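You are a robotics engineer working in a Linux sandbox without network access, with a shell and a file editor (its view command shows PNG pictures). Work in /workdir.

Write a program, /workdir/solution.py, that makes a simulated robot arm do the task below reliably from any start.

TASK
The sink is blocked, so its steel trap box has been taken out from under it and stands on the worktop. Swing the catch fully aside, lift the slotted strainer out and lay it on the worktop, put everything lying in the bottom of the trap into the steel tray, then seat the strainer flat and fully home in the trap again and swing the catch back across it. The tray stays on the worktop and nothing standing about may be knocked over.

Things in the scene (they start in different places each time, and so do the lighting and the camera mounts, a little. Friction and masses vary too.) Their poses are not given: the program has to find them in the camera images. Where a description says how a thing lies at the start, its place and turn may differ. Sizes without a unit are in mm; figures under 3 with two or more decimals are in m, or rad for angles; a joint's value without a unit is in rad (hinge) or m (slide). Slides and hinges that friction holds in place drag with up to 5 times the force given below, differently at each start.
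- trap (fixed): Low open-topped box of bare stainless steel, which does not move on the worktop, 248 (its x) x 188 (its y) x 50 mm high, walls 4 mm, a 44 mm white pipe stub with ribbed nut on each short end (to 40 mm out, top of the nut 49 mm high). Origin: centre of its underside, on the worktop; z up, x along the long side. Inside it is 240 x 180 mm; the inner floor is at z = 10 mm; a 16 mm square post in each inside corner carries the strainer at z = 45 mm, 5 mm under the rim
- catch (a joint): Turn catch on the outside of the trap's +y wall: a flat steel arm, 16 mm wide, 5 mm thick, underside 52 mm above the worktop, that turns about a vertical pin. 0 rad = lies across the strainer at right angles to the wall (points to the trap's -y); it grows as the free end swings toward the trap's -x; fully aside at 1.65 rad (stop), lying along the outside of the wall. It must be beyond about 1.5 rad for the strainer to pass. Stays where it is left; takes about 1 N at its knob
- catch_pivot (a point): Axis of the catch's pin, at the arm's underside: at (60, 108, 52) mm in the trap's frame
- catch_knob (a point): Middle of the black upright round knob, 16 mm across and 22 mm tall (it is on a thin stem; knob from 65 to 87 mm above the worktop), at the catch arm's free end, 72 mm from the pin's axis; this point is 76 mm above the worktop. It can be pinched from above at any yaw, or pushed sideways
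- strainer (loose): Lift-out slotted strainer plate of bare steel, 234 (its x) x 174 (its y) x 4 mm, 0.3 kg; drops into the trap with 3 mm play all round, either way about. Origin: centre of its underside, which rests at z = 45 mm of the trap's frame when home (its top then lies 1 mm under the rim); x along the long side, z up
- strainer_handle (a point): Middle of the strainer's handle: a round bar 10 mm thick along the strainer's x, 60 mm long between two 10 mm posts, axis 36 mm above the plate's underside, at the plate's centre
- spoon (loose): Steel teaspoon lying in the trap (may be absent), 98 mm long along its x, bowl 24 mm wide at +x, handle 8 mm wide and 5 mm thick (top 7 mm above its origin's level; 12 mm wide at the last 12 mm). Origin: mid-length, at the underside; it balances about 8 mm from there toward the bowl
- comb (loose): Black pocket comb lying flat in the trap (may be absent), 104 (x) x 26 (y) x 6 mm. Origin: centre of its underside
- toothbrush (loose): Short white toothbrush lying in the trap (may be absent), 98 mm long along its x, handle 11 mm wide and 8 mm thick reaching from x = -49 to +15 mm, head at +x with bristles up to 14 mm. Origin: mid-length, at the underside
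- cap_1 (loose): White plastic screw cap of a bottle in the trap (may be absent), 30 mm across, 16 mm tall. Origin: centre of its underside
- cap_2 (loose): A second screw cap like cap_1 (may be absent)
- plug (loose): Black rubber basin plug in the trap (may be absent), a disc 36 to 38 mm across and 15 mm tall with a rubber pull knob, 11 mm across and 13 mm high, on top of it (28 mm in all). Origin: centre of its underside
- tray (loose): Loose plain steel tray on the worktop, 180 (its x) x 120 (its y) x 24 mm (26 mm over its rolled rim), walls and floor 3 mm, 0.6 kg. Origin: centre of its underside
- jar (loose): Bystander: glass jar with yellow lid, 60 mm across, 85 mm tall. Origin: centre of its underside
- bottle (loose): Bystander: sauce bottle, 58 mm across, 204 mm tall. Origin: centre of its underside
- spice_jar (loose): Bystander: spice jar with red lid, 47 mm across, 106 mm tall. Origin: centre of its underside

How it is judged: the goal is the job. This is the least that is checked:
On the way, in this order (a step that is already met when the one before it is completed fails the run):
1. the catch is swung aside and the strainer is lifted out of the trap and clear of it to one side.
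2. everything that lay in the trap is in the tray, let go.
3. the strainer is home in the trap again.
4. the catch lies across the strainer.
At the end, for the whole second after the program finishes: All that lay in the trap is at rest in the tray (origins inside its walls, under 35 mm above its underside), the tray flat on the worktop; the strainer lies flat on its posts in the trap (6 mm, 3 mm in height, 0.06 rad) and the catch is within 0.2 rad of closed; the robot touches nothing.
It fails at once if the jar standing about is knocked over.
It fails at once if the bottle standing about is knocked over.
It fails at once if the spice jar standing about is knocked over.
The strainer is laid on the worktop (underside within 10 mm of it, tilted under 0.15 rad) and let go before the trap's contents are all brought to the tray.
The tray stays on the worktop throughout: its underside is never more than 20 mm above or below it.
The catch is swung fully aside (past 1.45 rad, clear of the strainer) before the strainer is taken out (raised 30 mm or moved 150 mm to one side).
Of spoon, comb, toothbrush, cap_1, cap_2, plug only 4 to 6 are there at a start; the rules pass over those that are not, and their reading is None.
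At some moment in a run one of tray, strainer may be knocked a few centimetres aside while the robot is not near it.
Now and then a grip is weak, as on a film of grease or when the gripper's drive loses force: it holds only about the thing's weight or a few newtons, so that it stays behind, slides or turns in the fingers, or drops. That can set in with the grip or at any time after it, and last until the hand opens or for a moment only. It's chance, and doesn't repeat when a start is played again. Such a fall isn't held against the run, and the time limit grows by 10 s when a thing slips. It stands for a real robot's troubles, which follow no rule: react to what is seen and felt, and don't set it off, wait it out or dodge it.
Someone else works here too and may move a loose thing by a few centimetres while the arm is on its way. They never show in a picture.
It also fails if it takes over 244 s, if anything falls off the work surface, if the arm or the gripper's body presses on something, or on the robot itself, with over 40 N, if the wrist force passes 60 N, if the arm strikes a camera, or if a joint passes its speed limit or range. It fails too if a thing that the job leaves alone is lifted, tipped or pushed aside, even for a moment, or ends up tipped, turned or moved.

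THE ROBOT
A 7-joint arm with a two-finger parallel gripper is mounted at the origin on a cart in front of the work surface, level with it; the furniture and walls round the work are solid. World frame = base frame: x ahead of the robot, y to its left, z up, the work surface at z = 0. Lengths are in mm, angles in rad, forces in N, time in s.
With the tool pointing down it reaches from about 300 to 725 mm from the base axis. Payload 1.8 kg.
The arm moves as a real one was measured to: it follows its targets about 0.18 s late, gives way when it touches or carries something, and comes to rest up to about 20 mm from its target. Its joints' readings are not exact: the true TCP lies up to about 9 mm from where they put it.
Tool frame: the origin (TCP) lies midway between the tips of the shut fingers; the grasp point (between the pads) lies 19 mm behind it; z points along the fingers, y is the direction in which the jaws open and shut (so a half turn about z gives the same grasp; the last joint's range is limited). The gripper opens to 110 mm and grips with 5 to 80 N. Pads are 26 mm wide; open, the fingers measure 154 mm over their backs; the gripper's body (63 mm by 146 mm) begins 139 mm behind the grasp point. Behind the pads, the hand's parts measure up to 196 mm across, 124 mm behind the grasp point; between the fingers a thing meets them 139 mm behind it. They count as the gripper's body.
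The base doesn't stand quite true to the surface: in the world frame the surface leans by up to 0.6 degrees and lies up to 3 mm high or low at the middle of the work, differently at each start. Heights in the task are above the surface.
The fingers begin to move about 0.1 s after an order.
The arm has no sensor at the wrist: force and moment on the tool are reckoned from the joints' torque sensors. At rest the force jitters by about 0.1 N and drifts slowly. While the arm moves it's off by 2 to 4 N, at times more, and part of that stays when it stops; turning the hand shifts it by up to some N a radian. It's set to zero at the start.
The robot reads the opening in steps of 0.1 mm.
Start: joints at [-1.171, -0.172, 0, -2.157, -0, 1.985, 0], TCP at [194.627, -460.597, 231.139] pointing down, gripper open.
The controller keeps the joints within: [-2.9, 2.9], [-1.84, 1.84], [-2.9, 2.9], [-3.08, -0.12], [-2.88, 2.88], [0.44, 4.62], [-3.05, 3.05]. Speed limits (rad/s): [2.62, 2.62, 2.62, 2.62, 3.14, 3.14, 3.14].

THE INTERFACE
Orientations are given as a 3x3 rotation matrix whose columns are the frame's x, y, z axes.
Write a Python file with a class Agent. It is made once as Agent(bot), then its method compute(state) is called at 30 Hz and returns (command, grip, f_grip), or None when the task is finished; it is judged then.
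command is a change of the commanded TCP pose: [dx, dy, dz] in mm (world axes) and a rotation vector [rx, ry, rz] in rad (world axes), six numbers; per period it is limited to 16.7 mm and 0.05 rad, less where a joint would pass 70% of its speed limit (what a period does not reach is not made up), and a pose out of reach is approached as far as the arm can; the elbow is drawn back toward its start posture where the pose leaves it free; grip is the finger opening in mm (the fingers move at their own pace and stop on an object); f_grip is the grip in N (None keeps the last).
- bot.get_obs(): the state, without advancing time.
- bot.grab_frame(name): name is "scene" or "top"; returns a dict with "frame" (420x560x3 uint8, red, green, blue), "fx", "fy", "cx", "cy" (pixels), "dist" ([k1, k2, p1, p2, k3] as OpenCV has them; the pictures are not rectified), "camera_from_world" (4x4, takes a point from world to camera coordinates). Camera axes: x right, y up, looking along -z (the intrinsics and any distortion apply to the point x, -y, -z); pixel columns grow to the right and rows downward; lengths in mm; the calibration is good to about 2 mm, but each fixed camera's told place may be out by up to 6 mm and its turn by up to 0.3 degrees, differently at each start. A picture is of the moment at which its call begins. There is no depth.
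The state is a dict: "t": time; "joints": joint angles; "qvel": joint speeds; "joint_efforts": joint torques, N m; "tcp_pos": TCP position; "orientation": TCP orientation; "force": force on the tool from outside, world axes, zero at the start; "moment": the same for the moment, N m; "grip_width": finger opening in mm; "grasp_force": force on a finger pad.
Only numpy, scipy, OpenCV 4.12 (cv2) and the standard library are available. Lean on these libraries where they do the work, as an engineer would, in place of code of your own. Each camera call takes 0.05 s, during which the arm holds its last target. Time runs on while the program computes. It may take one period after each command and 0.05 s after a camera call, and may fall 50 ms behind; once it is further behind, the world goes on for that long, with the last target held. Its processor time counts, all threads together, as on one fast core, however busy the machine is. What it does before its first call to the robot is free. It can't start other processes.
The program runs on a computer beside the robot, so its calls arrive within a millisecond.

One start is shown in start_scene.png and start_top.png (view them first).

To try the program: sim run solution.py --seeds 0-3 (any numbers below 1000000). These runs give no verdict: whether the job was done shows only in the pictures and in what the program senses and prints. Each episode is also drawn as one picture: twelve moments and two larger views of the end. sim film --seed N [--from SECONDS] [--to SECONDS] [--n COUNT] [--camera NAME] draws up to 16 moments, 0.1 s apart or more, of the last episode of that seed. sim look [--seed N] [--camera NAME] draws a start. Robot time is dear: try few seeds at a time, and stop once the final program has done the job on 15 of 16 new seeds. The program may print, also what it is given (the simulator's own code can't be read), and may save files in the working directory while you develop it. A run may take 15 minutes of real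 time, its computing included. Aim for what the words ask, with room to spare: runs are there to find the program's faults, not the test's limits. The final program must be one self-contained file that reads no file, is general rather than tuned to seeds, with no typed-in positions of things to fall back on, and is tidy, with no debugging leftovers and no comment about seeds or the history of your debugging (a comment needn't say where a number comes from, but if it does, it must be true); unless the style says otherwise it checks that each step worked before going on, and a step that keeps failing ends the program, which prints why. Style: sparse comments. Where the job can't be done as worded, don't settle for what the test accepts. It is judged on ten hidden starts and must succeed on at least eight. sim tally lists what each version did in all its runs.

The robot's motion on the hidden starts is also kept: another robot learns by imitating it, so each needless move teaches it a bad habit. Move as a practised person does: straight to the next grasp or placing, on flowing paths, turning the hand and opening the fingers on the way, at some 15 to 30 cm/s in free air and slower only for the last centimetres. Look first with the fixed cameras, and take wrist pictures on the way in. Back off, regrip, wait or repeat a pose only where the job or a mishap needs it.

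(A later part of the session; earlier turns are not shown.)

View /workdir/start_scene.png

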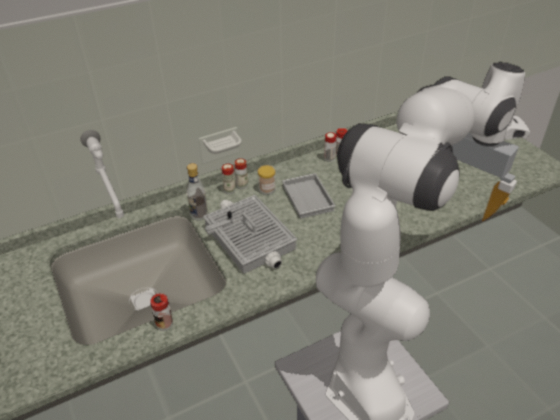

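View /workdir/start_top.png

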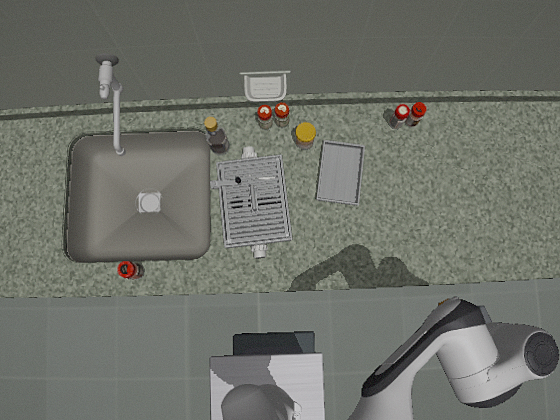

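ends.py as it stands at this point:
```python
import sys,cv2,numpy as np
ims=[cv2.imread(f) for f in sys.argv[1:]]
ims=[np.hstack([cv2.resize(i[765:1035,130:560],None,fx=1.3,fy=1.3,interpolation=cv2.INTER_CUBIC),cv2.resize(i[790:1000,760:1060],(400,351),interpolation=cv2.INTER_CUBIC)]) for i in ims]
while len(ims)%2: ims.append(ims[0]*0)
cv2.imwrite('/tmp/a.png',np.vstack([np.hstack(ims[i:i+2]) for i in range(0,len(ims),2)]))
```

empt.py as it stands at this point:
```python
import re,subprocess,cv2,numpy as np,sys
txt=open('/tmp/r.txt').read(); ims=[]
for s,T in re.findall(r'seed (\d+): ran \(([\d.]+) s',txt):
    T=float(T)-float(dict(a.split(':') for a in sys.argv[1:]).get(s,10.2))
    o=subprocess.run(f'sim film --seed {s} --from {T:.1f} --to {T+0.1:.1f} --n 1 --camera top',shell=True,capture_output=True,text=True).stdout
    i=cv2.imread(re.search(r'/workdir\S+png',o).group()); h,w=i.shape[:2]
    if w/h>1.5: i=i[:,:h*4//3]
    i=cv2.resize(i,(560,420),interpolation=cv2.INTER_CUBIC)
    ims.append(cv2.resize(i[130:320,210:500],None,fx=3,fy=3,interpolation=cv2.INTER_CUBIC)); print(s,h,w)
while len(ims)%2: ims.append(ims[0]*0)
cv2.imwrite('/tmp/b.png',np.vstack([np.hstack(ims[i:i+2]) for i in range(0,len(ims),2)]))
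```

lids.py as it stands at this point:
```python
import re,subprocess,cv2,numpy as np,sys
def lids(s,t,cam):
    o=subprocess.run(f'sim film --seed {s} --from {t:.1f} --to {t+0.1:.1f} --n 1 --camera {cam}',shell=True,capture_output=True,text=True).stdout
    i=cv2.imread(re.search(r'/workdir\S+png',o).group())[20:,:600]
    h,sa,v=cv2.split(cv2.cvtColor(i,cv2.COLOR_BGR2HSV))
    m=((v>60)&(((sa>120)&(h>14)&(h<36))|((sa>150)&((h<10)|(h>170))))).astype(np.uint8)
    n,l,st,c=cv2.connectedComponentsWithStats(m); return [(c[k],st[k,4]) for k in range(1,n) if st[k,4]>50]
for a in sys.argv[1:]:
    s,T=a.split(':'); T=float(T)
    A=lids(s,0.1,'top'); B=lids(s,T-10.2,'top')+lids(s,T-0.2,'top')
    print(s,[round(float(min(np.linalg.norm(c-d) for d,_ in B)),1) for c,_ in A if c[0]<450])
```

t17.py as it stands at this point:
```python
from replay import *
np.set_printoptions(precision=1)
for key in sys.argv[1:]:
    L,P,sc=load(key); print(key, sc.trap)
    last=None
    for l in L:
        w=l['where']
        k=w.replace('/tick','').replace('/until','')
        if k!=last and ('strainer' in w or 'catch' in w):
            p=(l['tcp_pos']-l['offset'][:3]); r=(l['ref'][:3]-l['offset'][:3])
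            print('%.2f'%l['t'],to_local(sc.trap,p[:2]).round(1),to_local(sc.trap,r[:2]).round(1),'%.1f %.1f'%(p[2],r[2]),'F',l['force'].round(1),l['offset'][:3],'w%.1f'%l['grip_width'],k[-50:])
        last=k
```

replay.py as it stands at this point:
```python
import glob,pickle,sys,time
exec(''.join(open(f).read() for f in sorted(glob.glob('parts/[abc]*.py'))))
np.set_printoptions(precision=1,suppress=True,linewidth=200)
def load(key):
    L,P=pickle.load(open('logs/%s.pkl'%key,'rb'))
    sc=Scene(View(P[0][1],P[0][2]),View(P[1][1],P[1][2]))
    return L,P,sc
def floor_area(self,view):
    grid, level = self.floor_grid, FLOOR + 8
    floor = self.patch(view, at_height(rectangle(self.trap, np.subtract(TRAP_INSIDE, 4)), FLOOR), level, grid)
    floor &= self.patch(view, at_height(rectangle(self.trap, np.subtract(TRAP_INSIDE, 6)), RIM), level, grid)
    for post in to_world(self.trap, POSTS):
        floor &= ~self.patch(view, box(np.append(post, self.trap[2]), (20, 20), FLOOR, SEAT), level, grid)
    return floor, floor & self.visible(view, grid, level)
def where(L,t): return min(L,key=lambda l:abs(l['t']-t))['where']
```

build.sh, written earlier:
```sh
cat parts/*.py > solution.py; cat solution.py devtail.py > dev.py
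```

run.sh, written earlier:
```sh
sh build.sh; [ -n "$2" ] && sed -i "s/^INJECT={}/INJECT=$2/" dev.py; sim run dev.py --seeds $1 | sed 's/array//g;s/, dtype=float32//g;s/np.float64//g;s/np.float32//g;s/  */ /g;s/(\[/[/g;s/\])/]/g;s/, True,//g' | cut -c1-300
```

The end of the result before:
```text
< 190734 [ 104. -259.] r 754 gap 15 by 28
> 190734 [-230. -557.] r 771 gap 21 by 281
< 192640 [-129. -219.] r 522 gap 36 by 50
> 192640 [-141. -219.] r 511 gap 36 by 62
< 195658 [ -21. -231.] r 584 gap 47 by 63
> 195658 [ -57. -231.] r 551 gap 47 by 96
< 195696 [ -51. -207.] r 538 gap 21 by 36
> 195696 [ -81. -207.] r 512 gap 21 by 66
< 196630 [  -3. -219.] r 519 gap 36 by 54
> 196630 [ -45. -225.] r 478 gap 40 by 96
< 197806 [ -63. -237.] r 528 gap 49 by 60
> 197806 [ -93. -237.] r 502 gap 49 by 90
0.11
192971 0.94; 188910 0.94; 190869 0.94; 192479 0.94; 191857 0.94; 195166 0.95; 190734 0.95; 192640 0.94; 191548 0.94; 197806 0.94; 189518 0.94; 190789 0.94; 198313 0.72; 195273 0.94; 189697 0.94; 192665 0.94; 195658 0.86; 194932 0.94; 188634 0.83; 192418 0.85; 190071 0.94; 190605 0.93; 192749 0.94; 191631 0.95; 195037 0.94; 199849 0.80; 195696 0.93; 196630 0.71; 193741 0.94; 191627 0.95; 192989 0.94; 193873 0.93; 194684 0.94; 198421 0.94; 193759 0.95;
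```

```bash
cd /workdir && sh build.sh; python3 -m pyflakes solution.py; awk 'length>120' solution.py; md5sum solution.py; sim run solution.py --seeds 59,62,63,64 | tee /tmp/r.txt; python3 ends.py $(grep -o '/workdir/pics/film[^ ]*png' /tmp/r.txt); python3 empt.py >/dev/null; python3 lids.py $(sed -n 's/seed \([0-9]*\): ran (\([0-9.]*\) s.*/\1:\2/p' /tmp/r.txt)
```

View /tmp/a.png

View /tmp/b.png

```text
838f4deb11cab9ce9a82bcc2942f1172  solution.py
seed 59: ran (60.63 s, 0.49 s of it while the program computed)
  peaks (forces smoothed over 0.04 s; joint_speed as a share of its limit): {'wrist_N': 8.56, 'joint_speed': 0.47}; upsets: ['tray was moved 15 mm at 10.3 s', 'strainer knocked at 28.9 s']
  printed:
    23.4 s, while trying to bring a thing to the tray: the grip was weak
seed 62: ran (59.03 s, 0.15 s of it while the program computed)
  peaks (forces smoothed over 0.04 s; joint_speed as a share of its limit): {'wrist_N': 17.99, 'joint_speed': 0.48}; upsets: ['tray was moved 25 mm at 9.0 s']
  printed:
    39.5 s, while trying to seat the strainer: the grip was weak
seed 63: ran (54.68 s, 0.17 s of it while the program computed)
  peaks (forces smoothed over 0.04 s; joint_speed as a share of its limit): {'wrist_N': 12.18, 'joint_speed': 0.56}; upsets: ['tray was moved 30 mm at 9.1 s', 'strainer knocked at 25.2 s']
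  printed:
    43.0 s, while trying to seat the strainer: the grip was weak
seed 64: ran (57.6 s, 0.32 s of it while the program computed)
  peaks (forces smoothed over 0.04 s; joint_speed as a share of its limit): {'wrist_N': 11.09, 'joint_speed': 0.49}; upsets: ['tray was moved 25 mm at 7.2 s']
  printed:
    31.1 s, while trying to bring a thing to the tray: the grip was weak
seed 59 drawn, picture: /workdir/pics/film_99_59.png
seed 62 drawn, picture: /workdir/pics/film_99_62.png
seed 63 drawn, picture: /workdir/pics/film_99_63.png
seed 64 drawn, picture: /workdir/pics/film_99_64.png
4 run
59 [0.0, 0.0, 0.0, 0.0, 0.0, 0.0, 0.0]
62 [0.0, 0.0, 0.0, 0.0, 0.0, 0.0, 0.0]
63 [0.0, 0.0, 0.0, 0.0, 0.0, 0.0, 0.0]
64 [0.0, 0.0, 0.0, 0.0, 0.0, 0.0, 201.6]
```

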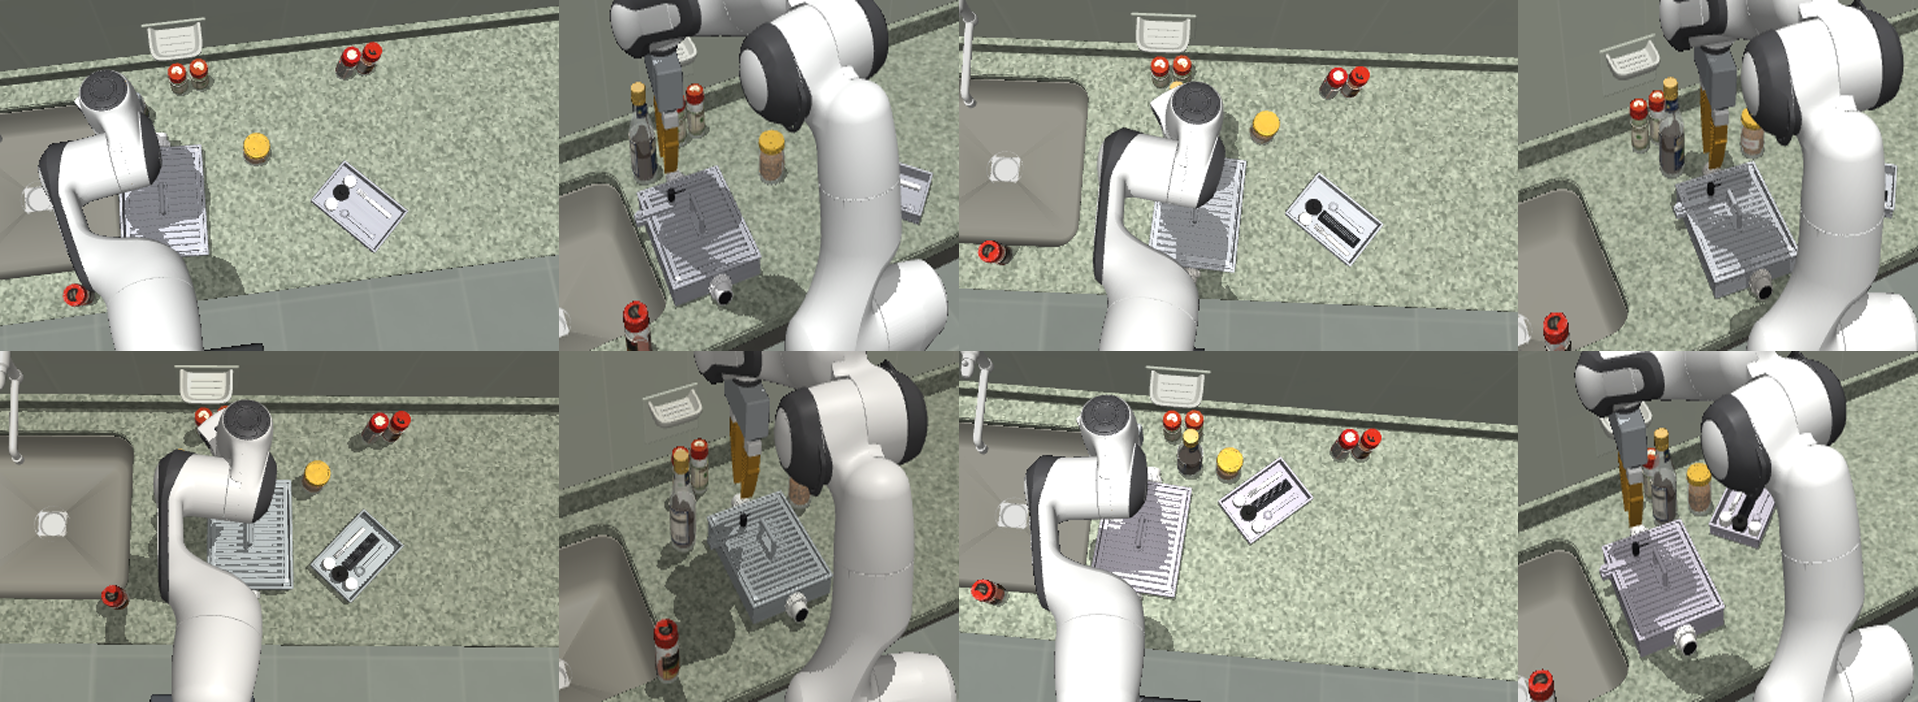

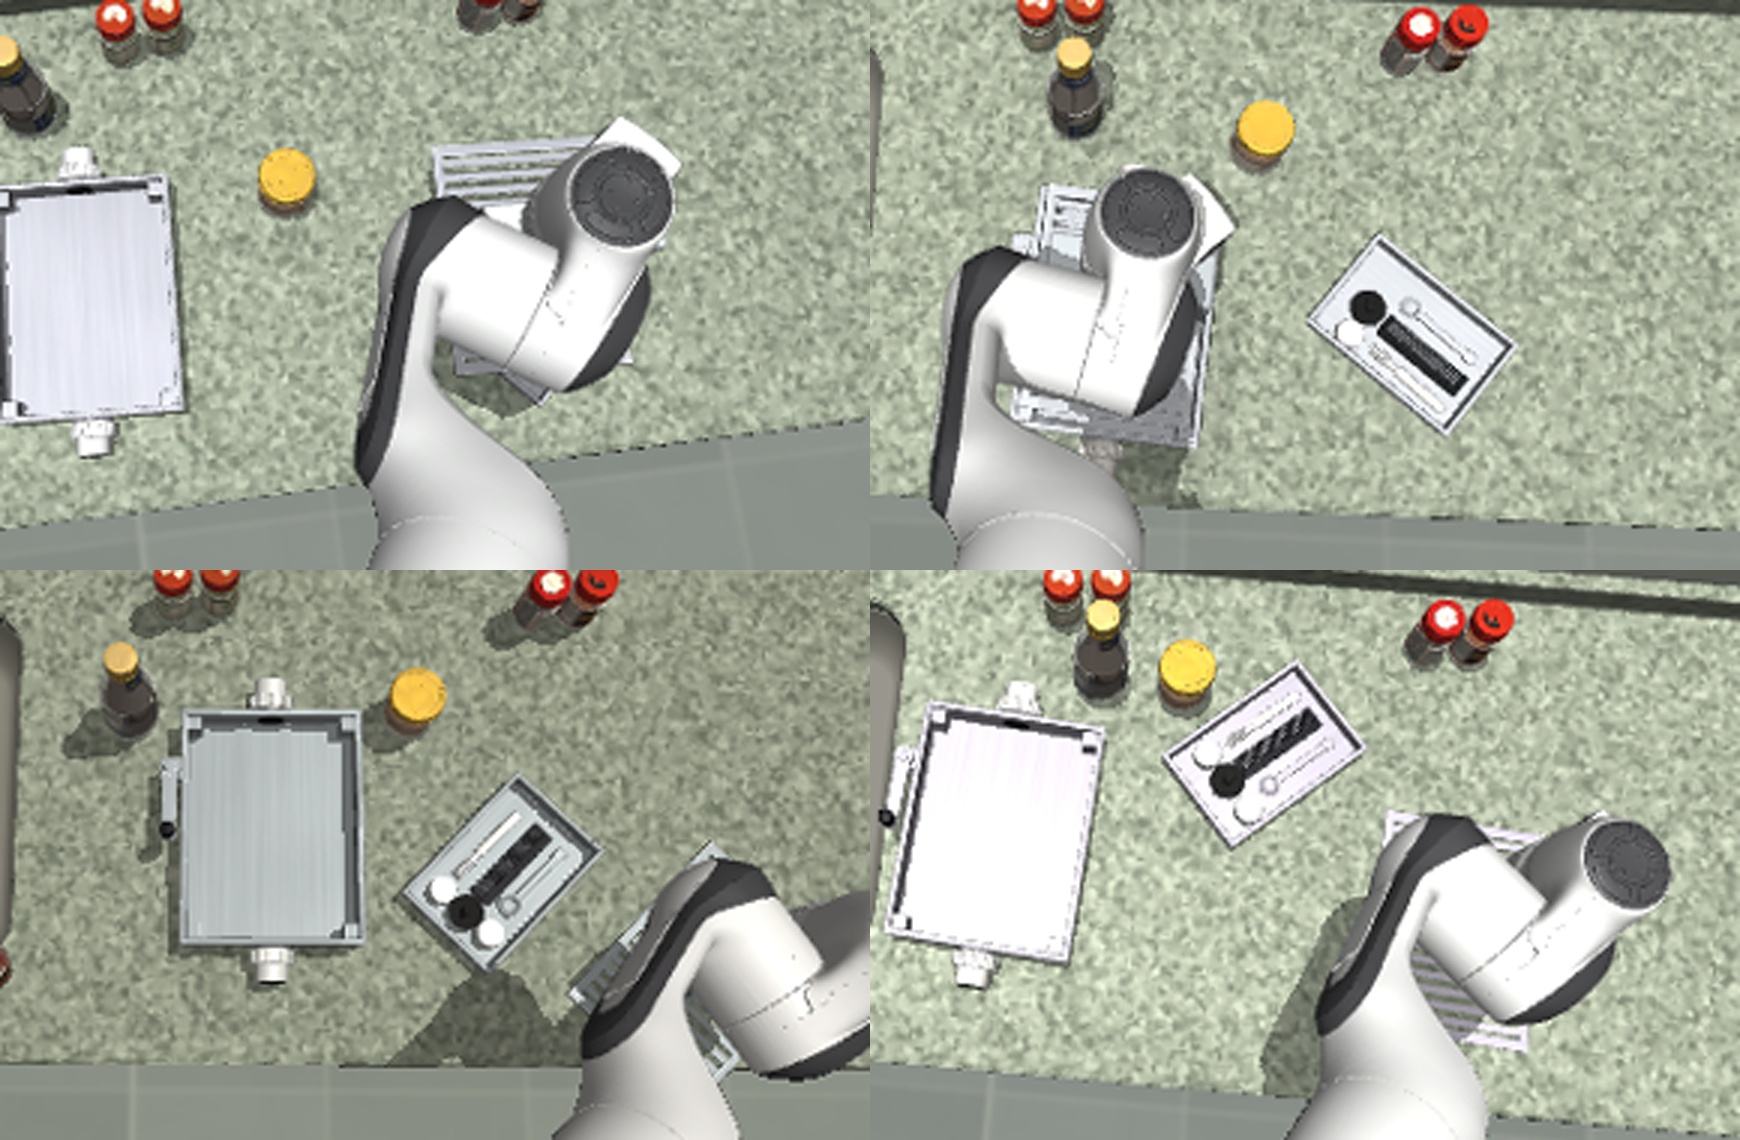

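```bash
cd /workdir && python3 - <<'E'
import sys; sys.argv=['x']
exec(open('lids.py').read())
for t in (0.1,57.3): print(t,[(c.round(1).tolist(),int(a)) for c,a in lids(64,t,'top')])
E
echo "seed 62: ran (59.03 s" > /tmp/r.txt; python3 empt.py 62:18 >/dev/null; cp /tmp/b.png /tmp/c.png
sim run solution.py --seeds 65-68 | tee /tmp/r.txt; python3 ends.py $(grep -o '/workdir/pics/film[^ ]*png' /tmp/r.txt); python3 empt.py >/dev/null; python3 lids.py $(sed -n 's/seed \([0-9]*\): ran (\([0-9.]*\) s.*/\1:\2/p' /tmp/r.txt)
```

View /tmp/c.png

View /tmp/a.png

View /tmp/b.png

```text
0.1 [([310.4, 123.3], 127), ([293.3, 123.7], 131), ([429.0, 138.0], 131), ([446.5, 137.1], 172), ([337.9, 154.0], 324), ([148.6, 254.0], 181), ([445.9, 338.9], 61)]
57.3 [([310.4, 123.3], 127), ([293.3, 123.7], 131), ([429.0, 138.0], 131), ([446.5, 137.1], 172), ([337.9, 154.0], 324), ([148.6, 254.0], 181)]
seed 65: ran (49.92 s, 0.37 s of it while the program computed)
  peaks (forces smoothed over 0.04 s; joint_speed as a share of its limit): {'wrist_N': 11.35, 'joint_speed': 0.53}; upsets: ['tray was moved 23 mm at 9.4 s', 'strainer knocked at 26.7 s']
seed 66: ran (48.48 s, 0.13 s of it while the program computed)
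  peaks (forces smoothed over 0.04 s; joint_speed as a share of its limit): {'wrist_N': 14.87, 'joint_speed': 0.46}; upsets: ['tray was moved 17 mm at 9.3 s']
seed 67: ran (76.23 s, 0.15 s of it while the program computed)
  peaks (forces smoothed over 0.04 s; joint_speed as a share of its limit): {'wrist_N': 12.84, 'joint_speed': 0.54}
  printed:
    46.9 s, while trying to bring a thing to the tray: the fingers found no cap
    59.8 s, while trying to close the catch: the catch stands at 0.14 rad
    62.7 s, while trying to close the catch: the catch stands at 0.20 rad
    65.8 s, while trying to close the catch: the catch stands at 0.22 rad
    68.8 s, while trying to close the catch: the catch stands at 0.22 rad
    71.9 s, while trying to close the catch: the catch stands at 0.21 rad
    74.9 s, while trying to close the catch: the catch stands at 0.21 rad
    Stopped: could not close the catch: the catch stands at 0.21 rad
seed 68: ran (49.36 s, 0.16 s of it while the program computed)
  peaks (forces smoothed over 0.04 s; joint_speed as a share of its limit): {'wrist_N': 12.23, 'joint_speed': 0.49}; upsets: ['tray was moved 26 mm at 9.5 s', 'strainer knocked at 25.1 s']
  printed:
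    26.3 s, while trying to bring a thing to the tray: the grip was weak
seed 65 drawn, picture: /workdir/pics/film_103_65.png
seed 66 drawn, picture: /workdir/pics/film_103_66.png
seed 67 drawn, picture: /workdir/pics/film_103_67.png
seed 68 drawn, picture: /workdir/pics/film_103_68.png
4 run
65 [0.0, 0.0, 0.0, 0.0, 0.0, 0.0, 0.0]
66 [0.0, 0.0, 0.0, 0.0, 0.0, 0.0, 0.0]
67 [0.0, 0.0, 0.0, 0.0, 0.0, 166.7]
68 [0.0, 0.0, 0.0, 0.0, 0.0, 0.0, 0.0]
```

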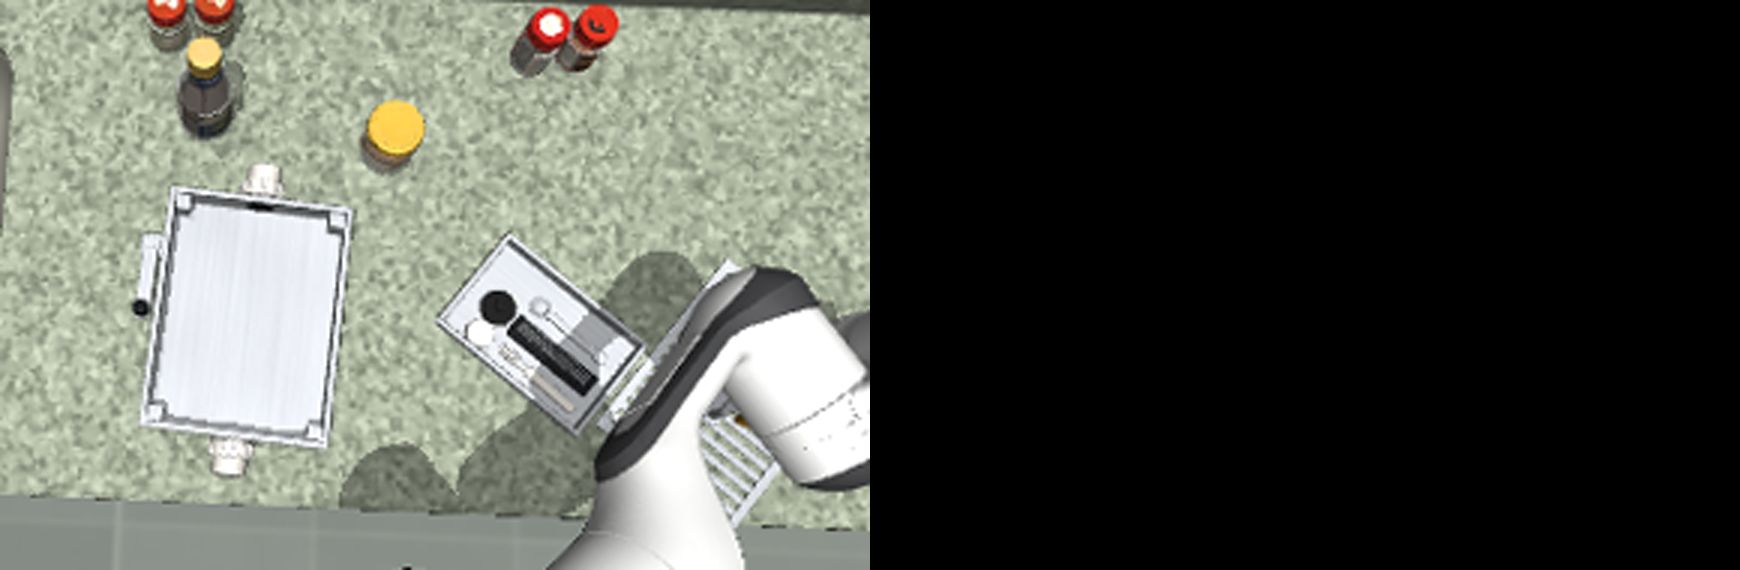

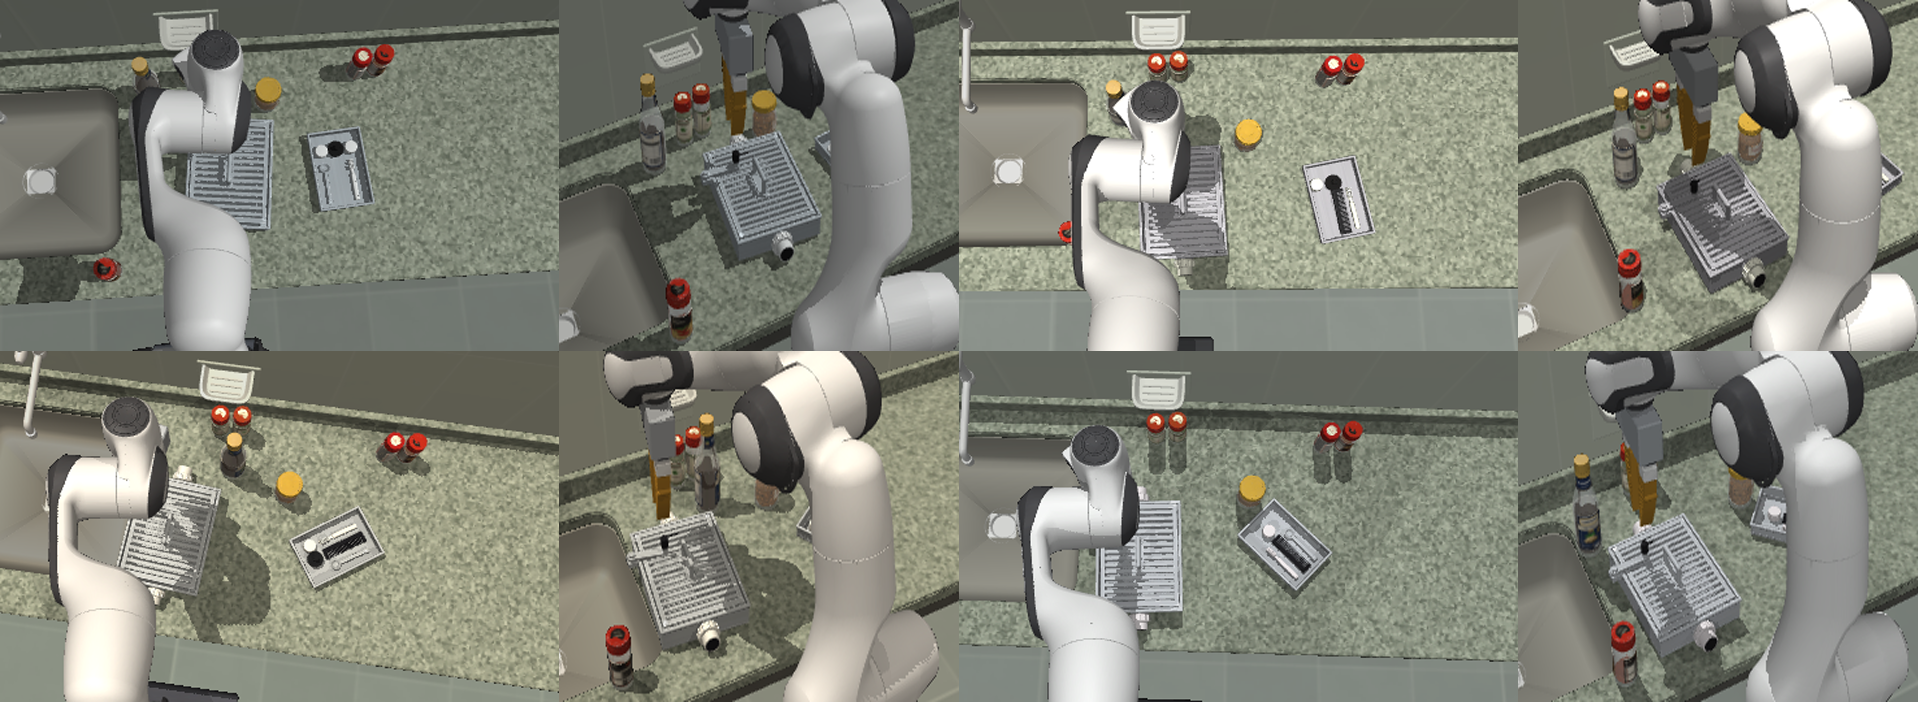

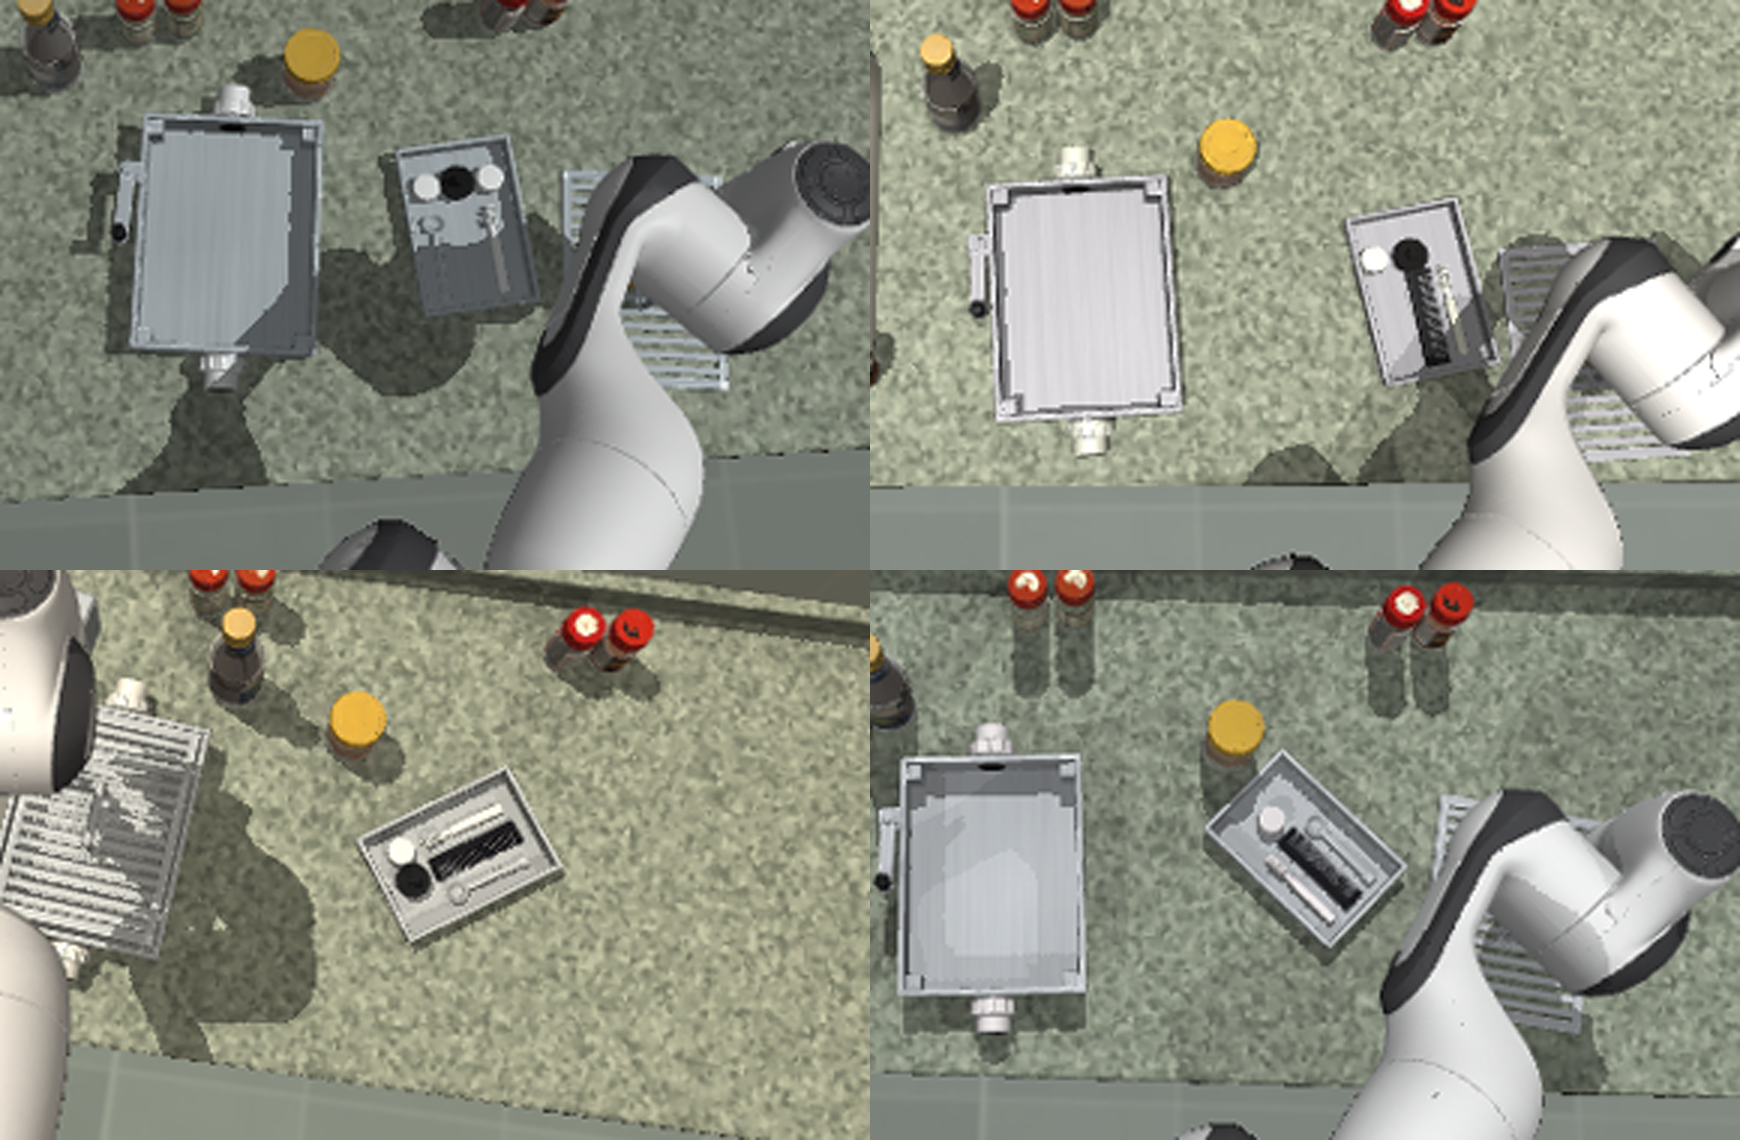

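```bash
cd /workdir && sh run.sh 67 | tee /tmp/r.txt; K=$(grep -o 'log [0-9]*' /tmp/r.txt | cut -c5-); python3 t17.py $K | grep 'catch\|^[0-9]* \[' | head -30; cat > t23.py <<'E'
from replay import *
ims=[]
for key in sys.argv[1:]:
    L,P,sc=load(key); print(key,sc.catch,sc.side_shift)
    k=0
    for n,d,o in P[1:]:
        if n!='scene' or 3<o['t']<20 or 0.2<o['t']<=3: continue
        v=View(d,o); v.eye=v.eye-sc.side_shift
        a=find_knob(v,sc.trap); print(' ',round(o['t'],1),a)
        c=v.project(at_height(knob_place(sc.trap,0),KNOB_MIDDLE))[0].round().astype(int)
        im=cv2.resize(d['frame'][c[1]-22:c[1]+22,c[0]-22:c[0]+22,::-1],None,fx=9,fy=9,interpolation=cv2.INTER_CUBIC)
        for ang in np.arange(-0.3,0.61,0.1):
            p=(v.project(at_height(knob_place(sc.trap,ang),KNOB_MIDDLE))[0]-c+22.5)*9
            cv2.circle(im,p.round().astype(int).tolist(),2,(0,255,0) if abs(ang)<.01 else (0,0,255),-1)
        k+=1
        if k<=4: ims.append(im)
while len(ims)%4: ims.append(ims[0]*0)
cv2.imwrite('/tmp/a.png',np.vstack([np.hstack(ims[i:i+4]) for i in range(0,len(ims),4)]))
E
python3 t23.py $K 193759 194684
```

View /tmp/a.png

```text
seed 67: ran (79.5 s, 0.25 s of it while the program computed)
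 peaks (forces smoothed over 0.04 s; joint_speed as a share of its limit): {'wrist_N': 11.39, 'joint_speed': 0.54}
 printed:
 27.6 s, while trying to bring a thing to the tray: the grip was weak
 50.0 s, while trying to bring a thing to the tray: the fingers found no cap
 62.9 s, while trying to close the catch: the catch stands at 0.14 rad
 65.9 s, while trying to close the catch: the catch stands at 0.21 rad
 68.9 s, while trying to close the catch: the catch stands at 0.22 rad
 72.0 s, while trying to close the catch: the catch stands at 0.22 rad
 75.0 s, while trying to close the catch: the catch stands at 0.21 rad
 78.1 s, while trying to close the catch: the catch stands at 0.22 rad
 Stopped: could not close the catch: the catch stands at 0.22 rad
 log 201946
seed 67 drawn, picture: /workdir/pics/film_104_67.png
1 run
201946 [562.1  60.8  -0.1]
0.23 [-324.4 -548.1] [-324.4 -548.2] 229.5 229.5 F [-0.1  0.1 -0. ] [0. 0. 0.] w110.5 persist/open_catch/swing_catch
3.15 [47.2 30.1] [49.2 29.4] 152.8 153.2 F [ 1.1 -4.9  0.4] [-1.7 -1.6 -0.1] w44.0 persist/open_catch/swing_catch/lower
3.82 [52. 37.] [53.2 36.3] 66.8 64.9 F [ 0.  -5.8 -0.4] [-1.7 -1.6 -0.1] w44.0 persist/open_catch/swing_catch/close
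4.12 [54.2 34.5] [53.2 36.3] 63.3 64.0 F [ 0.1 -5.6  0.8] [-1.7 -1.6 -0.1] w13.8 persist/open_catch/swing_catch
6.02 [-11.9 112.8] [-11.5 116.6] 63.6 64.0 F [ 2.9 -7.5 -4.1] [-1.7 -1.6 -0.1] w13.8 persist/open_catch/swing_catch/release
58.28 [ 3.3 -1.3] [ 0.8 -0. ] 48.0 48.0 F [-3.8 -2.2  5.2] [-4.2 -1.1  4.3] w46.0 persist/close_catch/swing_catch/lower
59.58 [-14.  114.5] [-11.8 112.8] 68.2 66.2 F [-0.2 -2.4 -1.5] [-4.2 -1.1  4.3] w44.0 persist/close_catch/swing_catch/close
59.88 [-12.3 112.8] [-11.8 112.8] 62.6 64.0 F [-1.9 -2.3  1.1] [-4.2 -1.1  4.3] w13.5 persist/close_catch/swing_catch
61.88 [59.9 30.7] [63.6 36.1] 62.9 64.0 F [-4.3 -4.3 -3.5] [-4.2 -1.1  4.3] w13.5 persist/close_catch/swing_catch/release
62.02 [60.4 30.7] [63.6 36.1] 63.0 64.0 F [-0.5 -4.6 -2.7] [-4.2 -1.1  4.3] w18.3 persist/close_catch/find_catch/rise
62.90 [65.8 33.6] [63.6 36.1] 144.3 142.0 F [ 0.3 -6.2 -0.7] [-4.2 -1.1  4.3] w44.0 persist/close_catch/swing_catch/lower
63.83 [50.5 35.9] [50.  36.7] 64.7 64.7 F [-0.8 -6.1 -2.4] [-4.2 -1.1  4.3] w44.0 persist/close_catch/swing_catch/close
64.13 [54.  34.3] [50.  36.7] 62.4 64.0 F [ 2.3 -9.4  1.2] [-4.2 -1.1  4.3] w13.5 persist/close_catch/swing_catch
64.87 [56.  34.7] [63.6 36.1] 62.7 64.0 F [-3.7 -6.6  1. ] [-4.2 -1.1  4.3] w13.5 persist/close_catch/swing_catch/release
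65.00 [56.5 34.9] [63.6 36.1] 62.8 64.0 F [-0.9 -5.5 -0. ] [-4.2 -1.1  4.3] w18.3 persist/close_catch/find_catch/rise
65.88 [64.2 35.7] [63.6 36.1] 144.0 142.0 F [ 1.8 -5.7 -0.4] [-4.2 -1.1  4.3] w44.0 persist/close_catch/swing_catch/lower
66.82 [45.5 37.3] [45.3 37.5] 64.7 64.7 F [-0.2 -5.8 -1.2] [-4.2 -1.1  4.3] w44.0 persist/close_catch/swing_catch/close
67.12 [49.1 35.1] [45.3 37.5] 62.3 64.0 F [ 1.2 -9.4  0.4] [-4.2 -1.1  4.3] w13.5 persist/close_catch/swing_catch
67.92 [54.6 34.9] [63.6 36.1] 62.7 64.0 F [-4.5 -5.  -0.6] [-4.2 -1.1  4.3] w13.5 persist/close_catch/swing_catch/release
68.05 [55.4 35.1] [63.6 36.1] 62.8 64.0 F [-1.6 -5.4 -0.9] [-4.2 -1.1  4.3] w18.3 persist/close_catch/find_catch/rise
68.93 [64.7 36. ] [63.6 36.1] 144.1 142.0 F [ 0.9 -6.2 -0.5] [-4.2 -1.1  4.3] w44.0 persist/close_catch/swing_catch/lower
69.87 [44.5 37.4] [44.3 37.7] 64.8 64.7 F [ 0.  -5.2 -0.2] [-4.2 -1.1  4.3] w44.0 persist/close_catch/swing_catch/close
70.17 [47.8 35.1] [44.3 37.7] 62.3 64.0 F [ 0.9 -6.6  0.2] [-4.2 -1.1  4.3] w13.5 persist/close_catch/swing_catch
70.97 [54.7 34.9] [63.6 36.1] 62.6 64.0 F [-3.7 -5.5 -0.6] [-4.2 -1.1  4.3] w13.5 persist/close_catch/swing_catch/release
71.10 [55.4 35.1] [63.6 36.1] 62.8 64.0 F [-1.1 -5.8 -1.4] [-4.2 -1.1  4.3] w18.3 persist/close_catch/find_catch/rise
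71.98 [64.6 36.3] [63.6 36.1] 144.1 142.0 F [ 1.6 -5.7 -1.1] [-4.2 -1.1  4.3] w44.0 persist/close_catch/swing_catch/lower
72.92 [44.7 38. ] [44.6 37.7] 64.8 64.7 F [ 0.2 -5.8 -0.8] [-4.2 -1.1  4.3] w44.0 persist/close_catch/swing_catch/close
73.22 [48.4 35.4] [44.6 37.7] 62.4 64.0 F [ 1.5 -8.5  0.2] [-4.2 -1.1  4.3] w13.5 persist/close_catch/swing_catch
74.02 [55.4 34.9] [63.6 36.1] 62.7 64.0 F [-4.6 -6.7 -0.8] [-4.2 -1.1  4.3] w13.5 persist/close_catch/swing_catch/release
201946 0.09500000000000036 [-3.7 -1.9 -2.9]
  0.1 0.1500000000000004
  62.9 0.1400000000000004
  65.8 0.20500000000000046
  68.9 0.2200000000000005
  71.9 0.21500000000000047
  75.0 0.20500000000000046
  78.0 0.21500000000000047
193759 0.040000000000000306 [ 3.8 -0.6  4. ]
  0.1 0.04500000000000031
  48.4 0.0250000000000003
194684 0.08500000000000034 [-0.8 10.4 -5. ]
  0.1 0.10500000000000038
  63.3 0.015000000000000291
```

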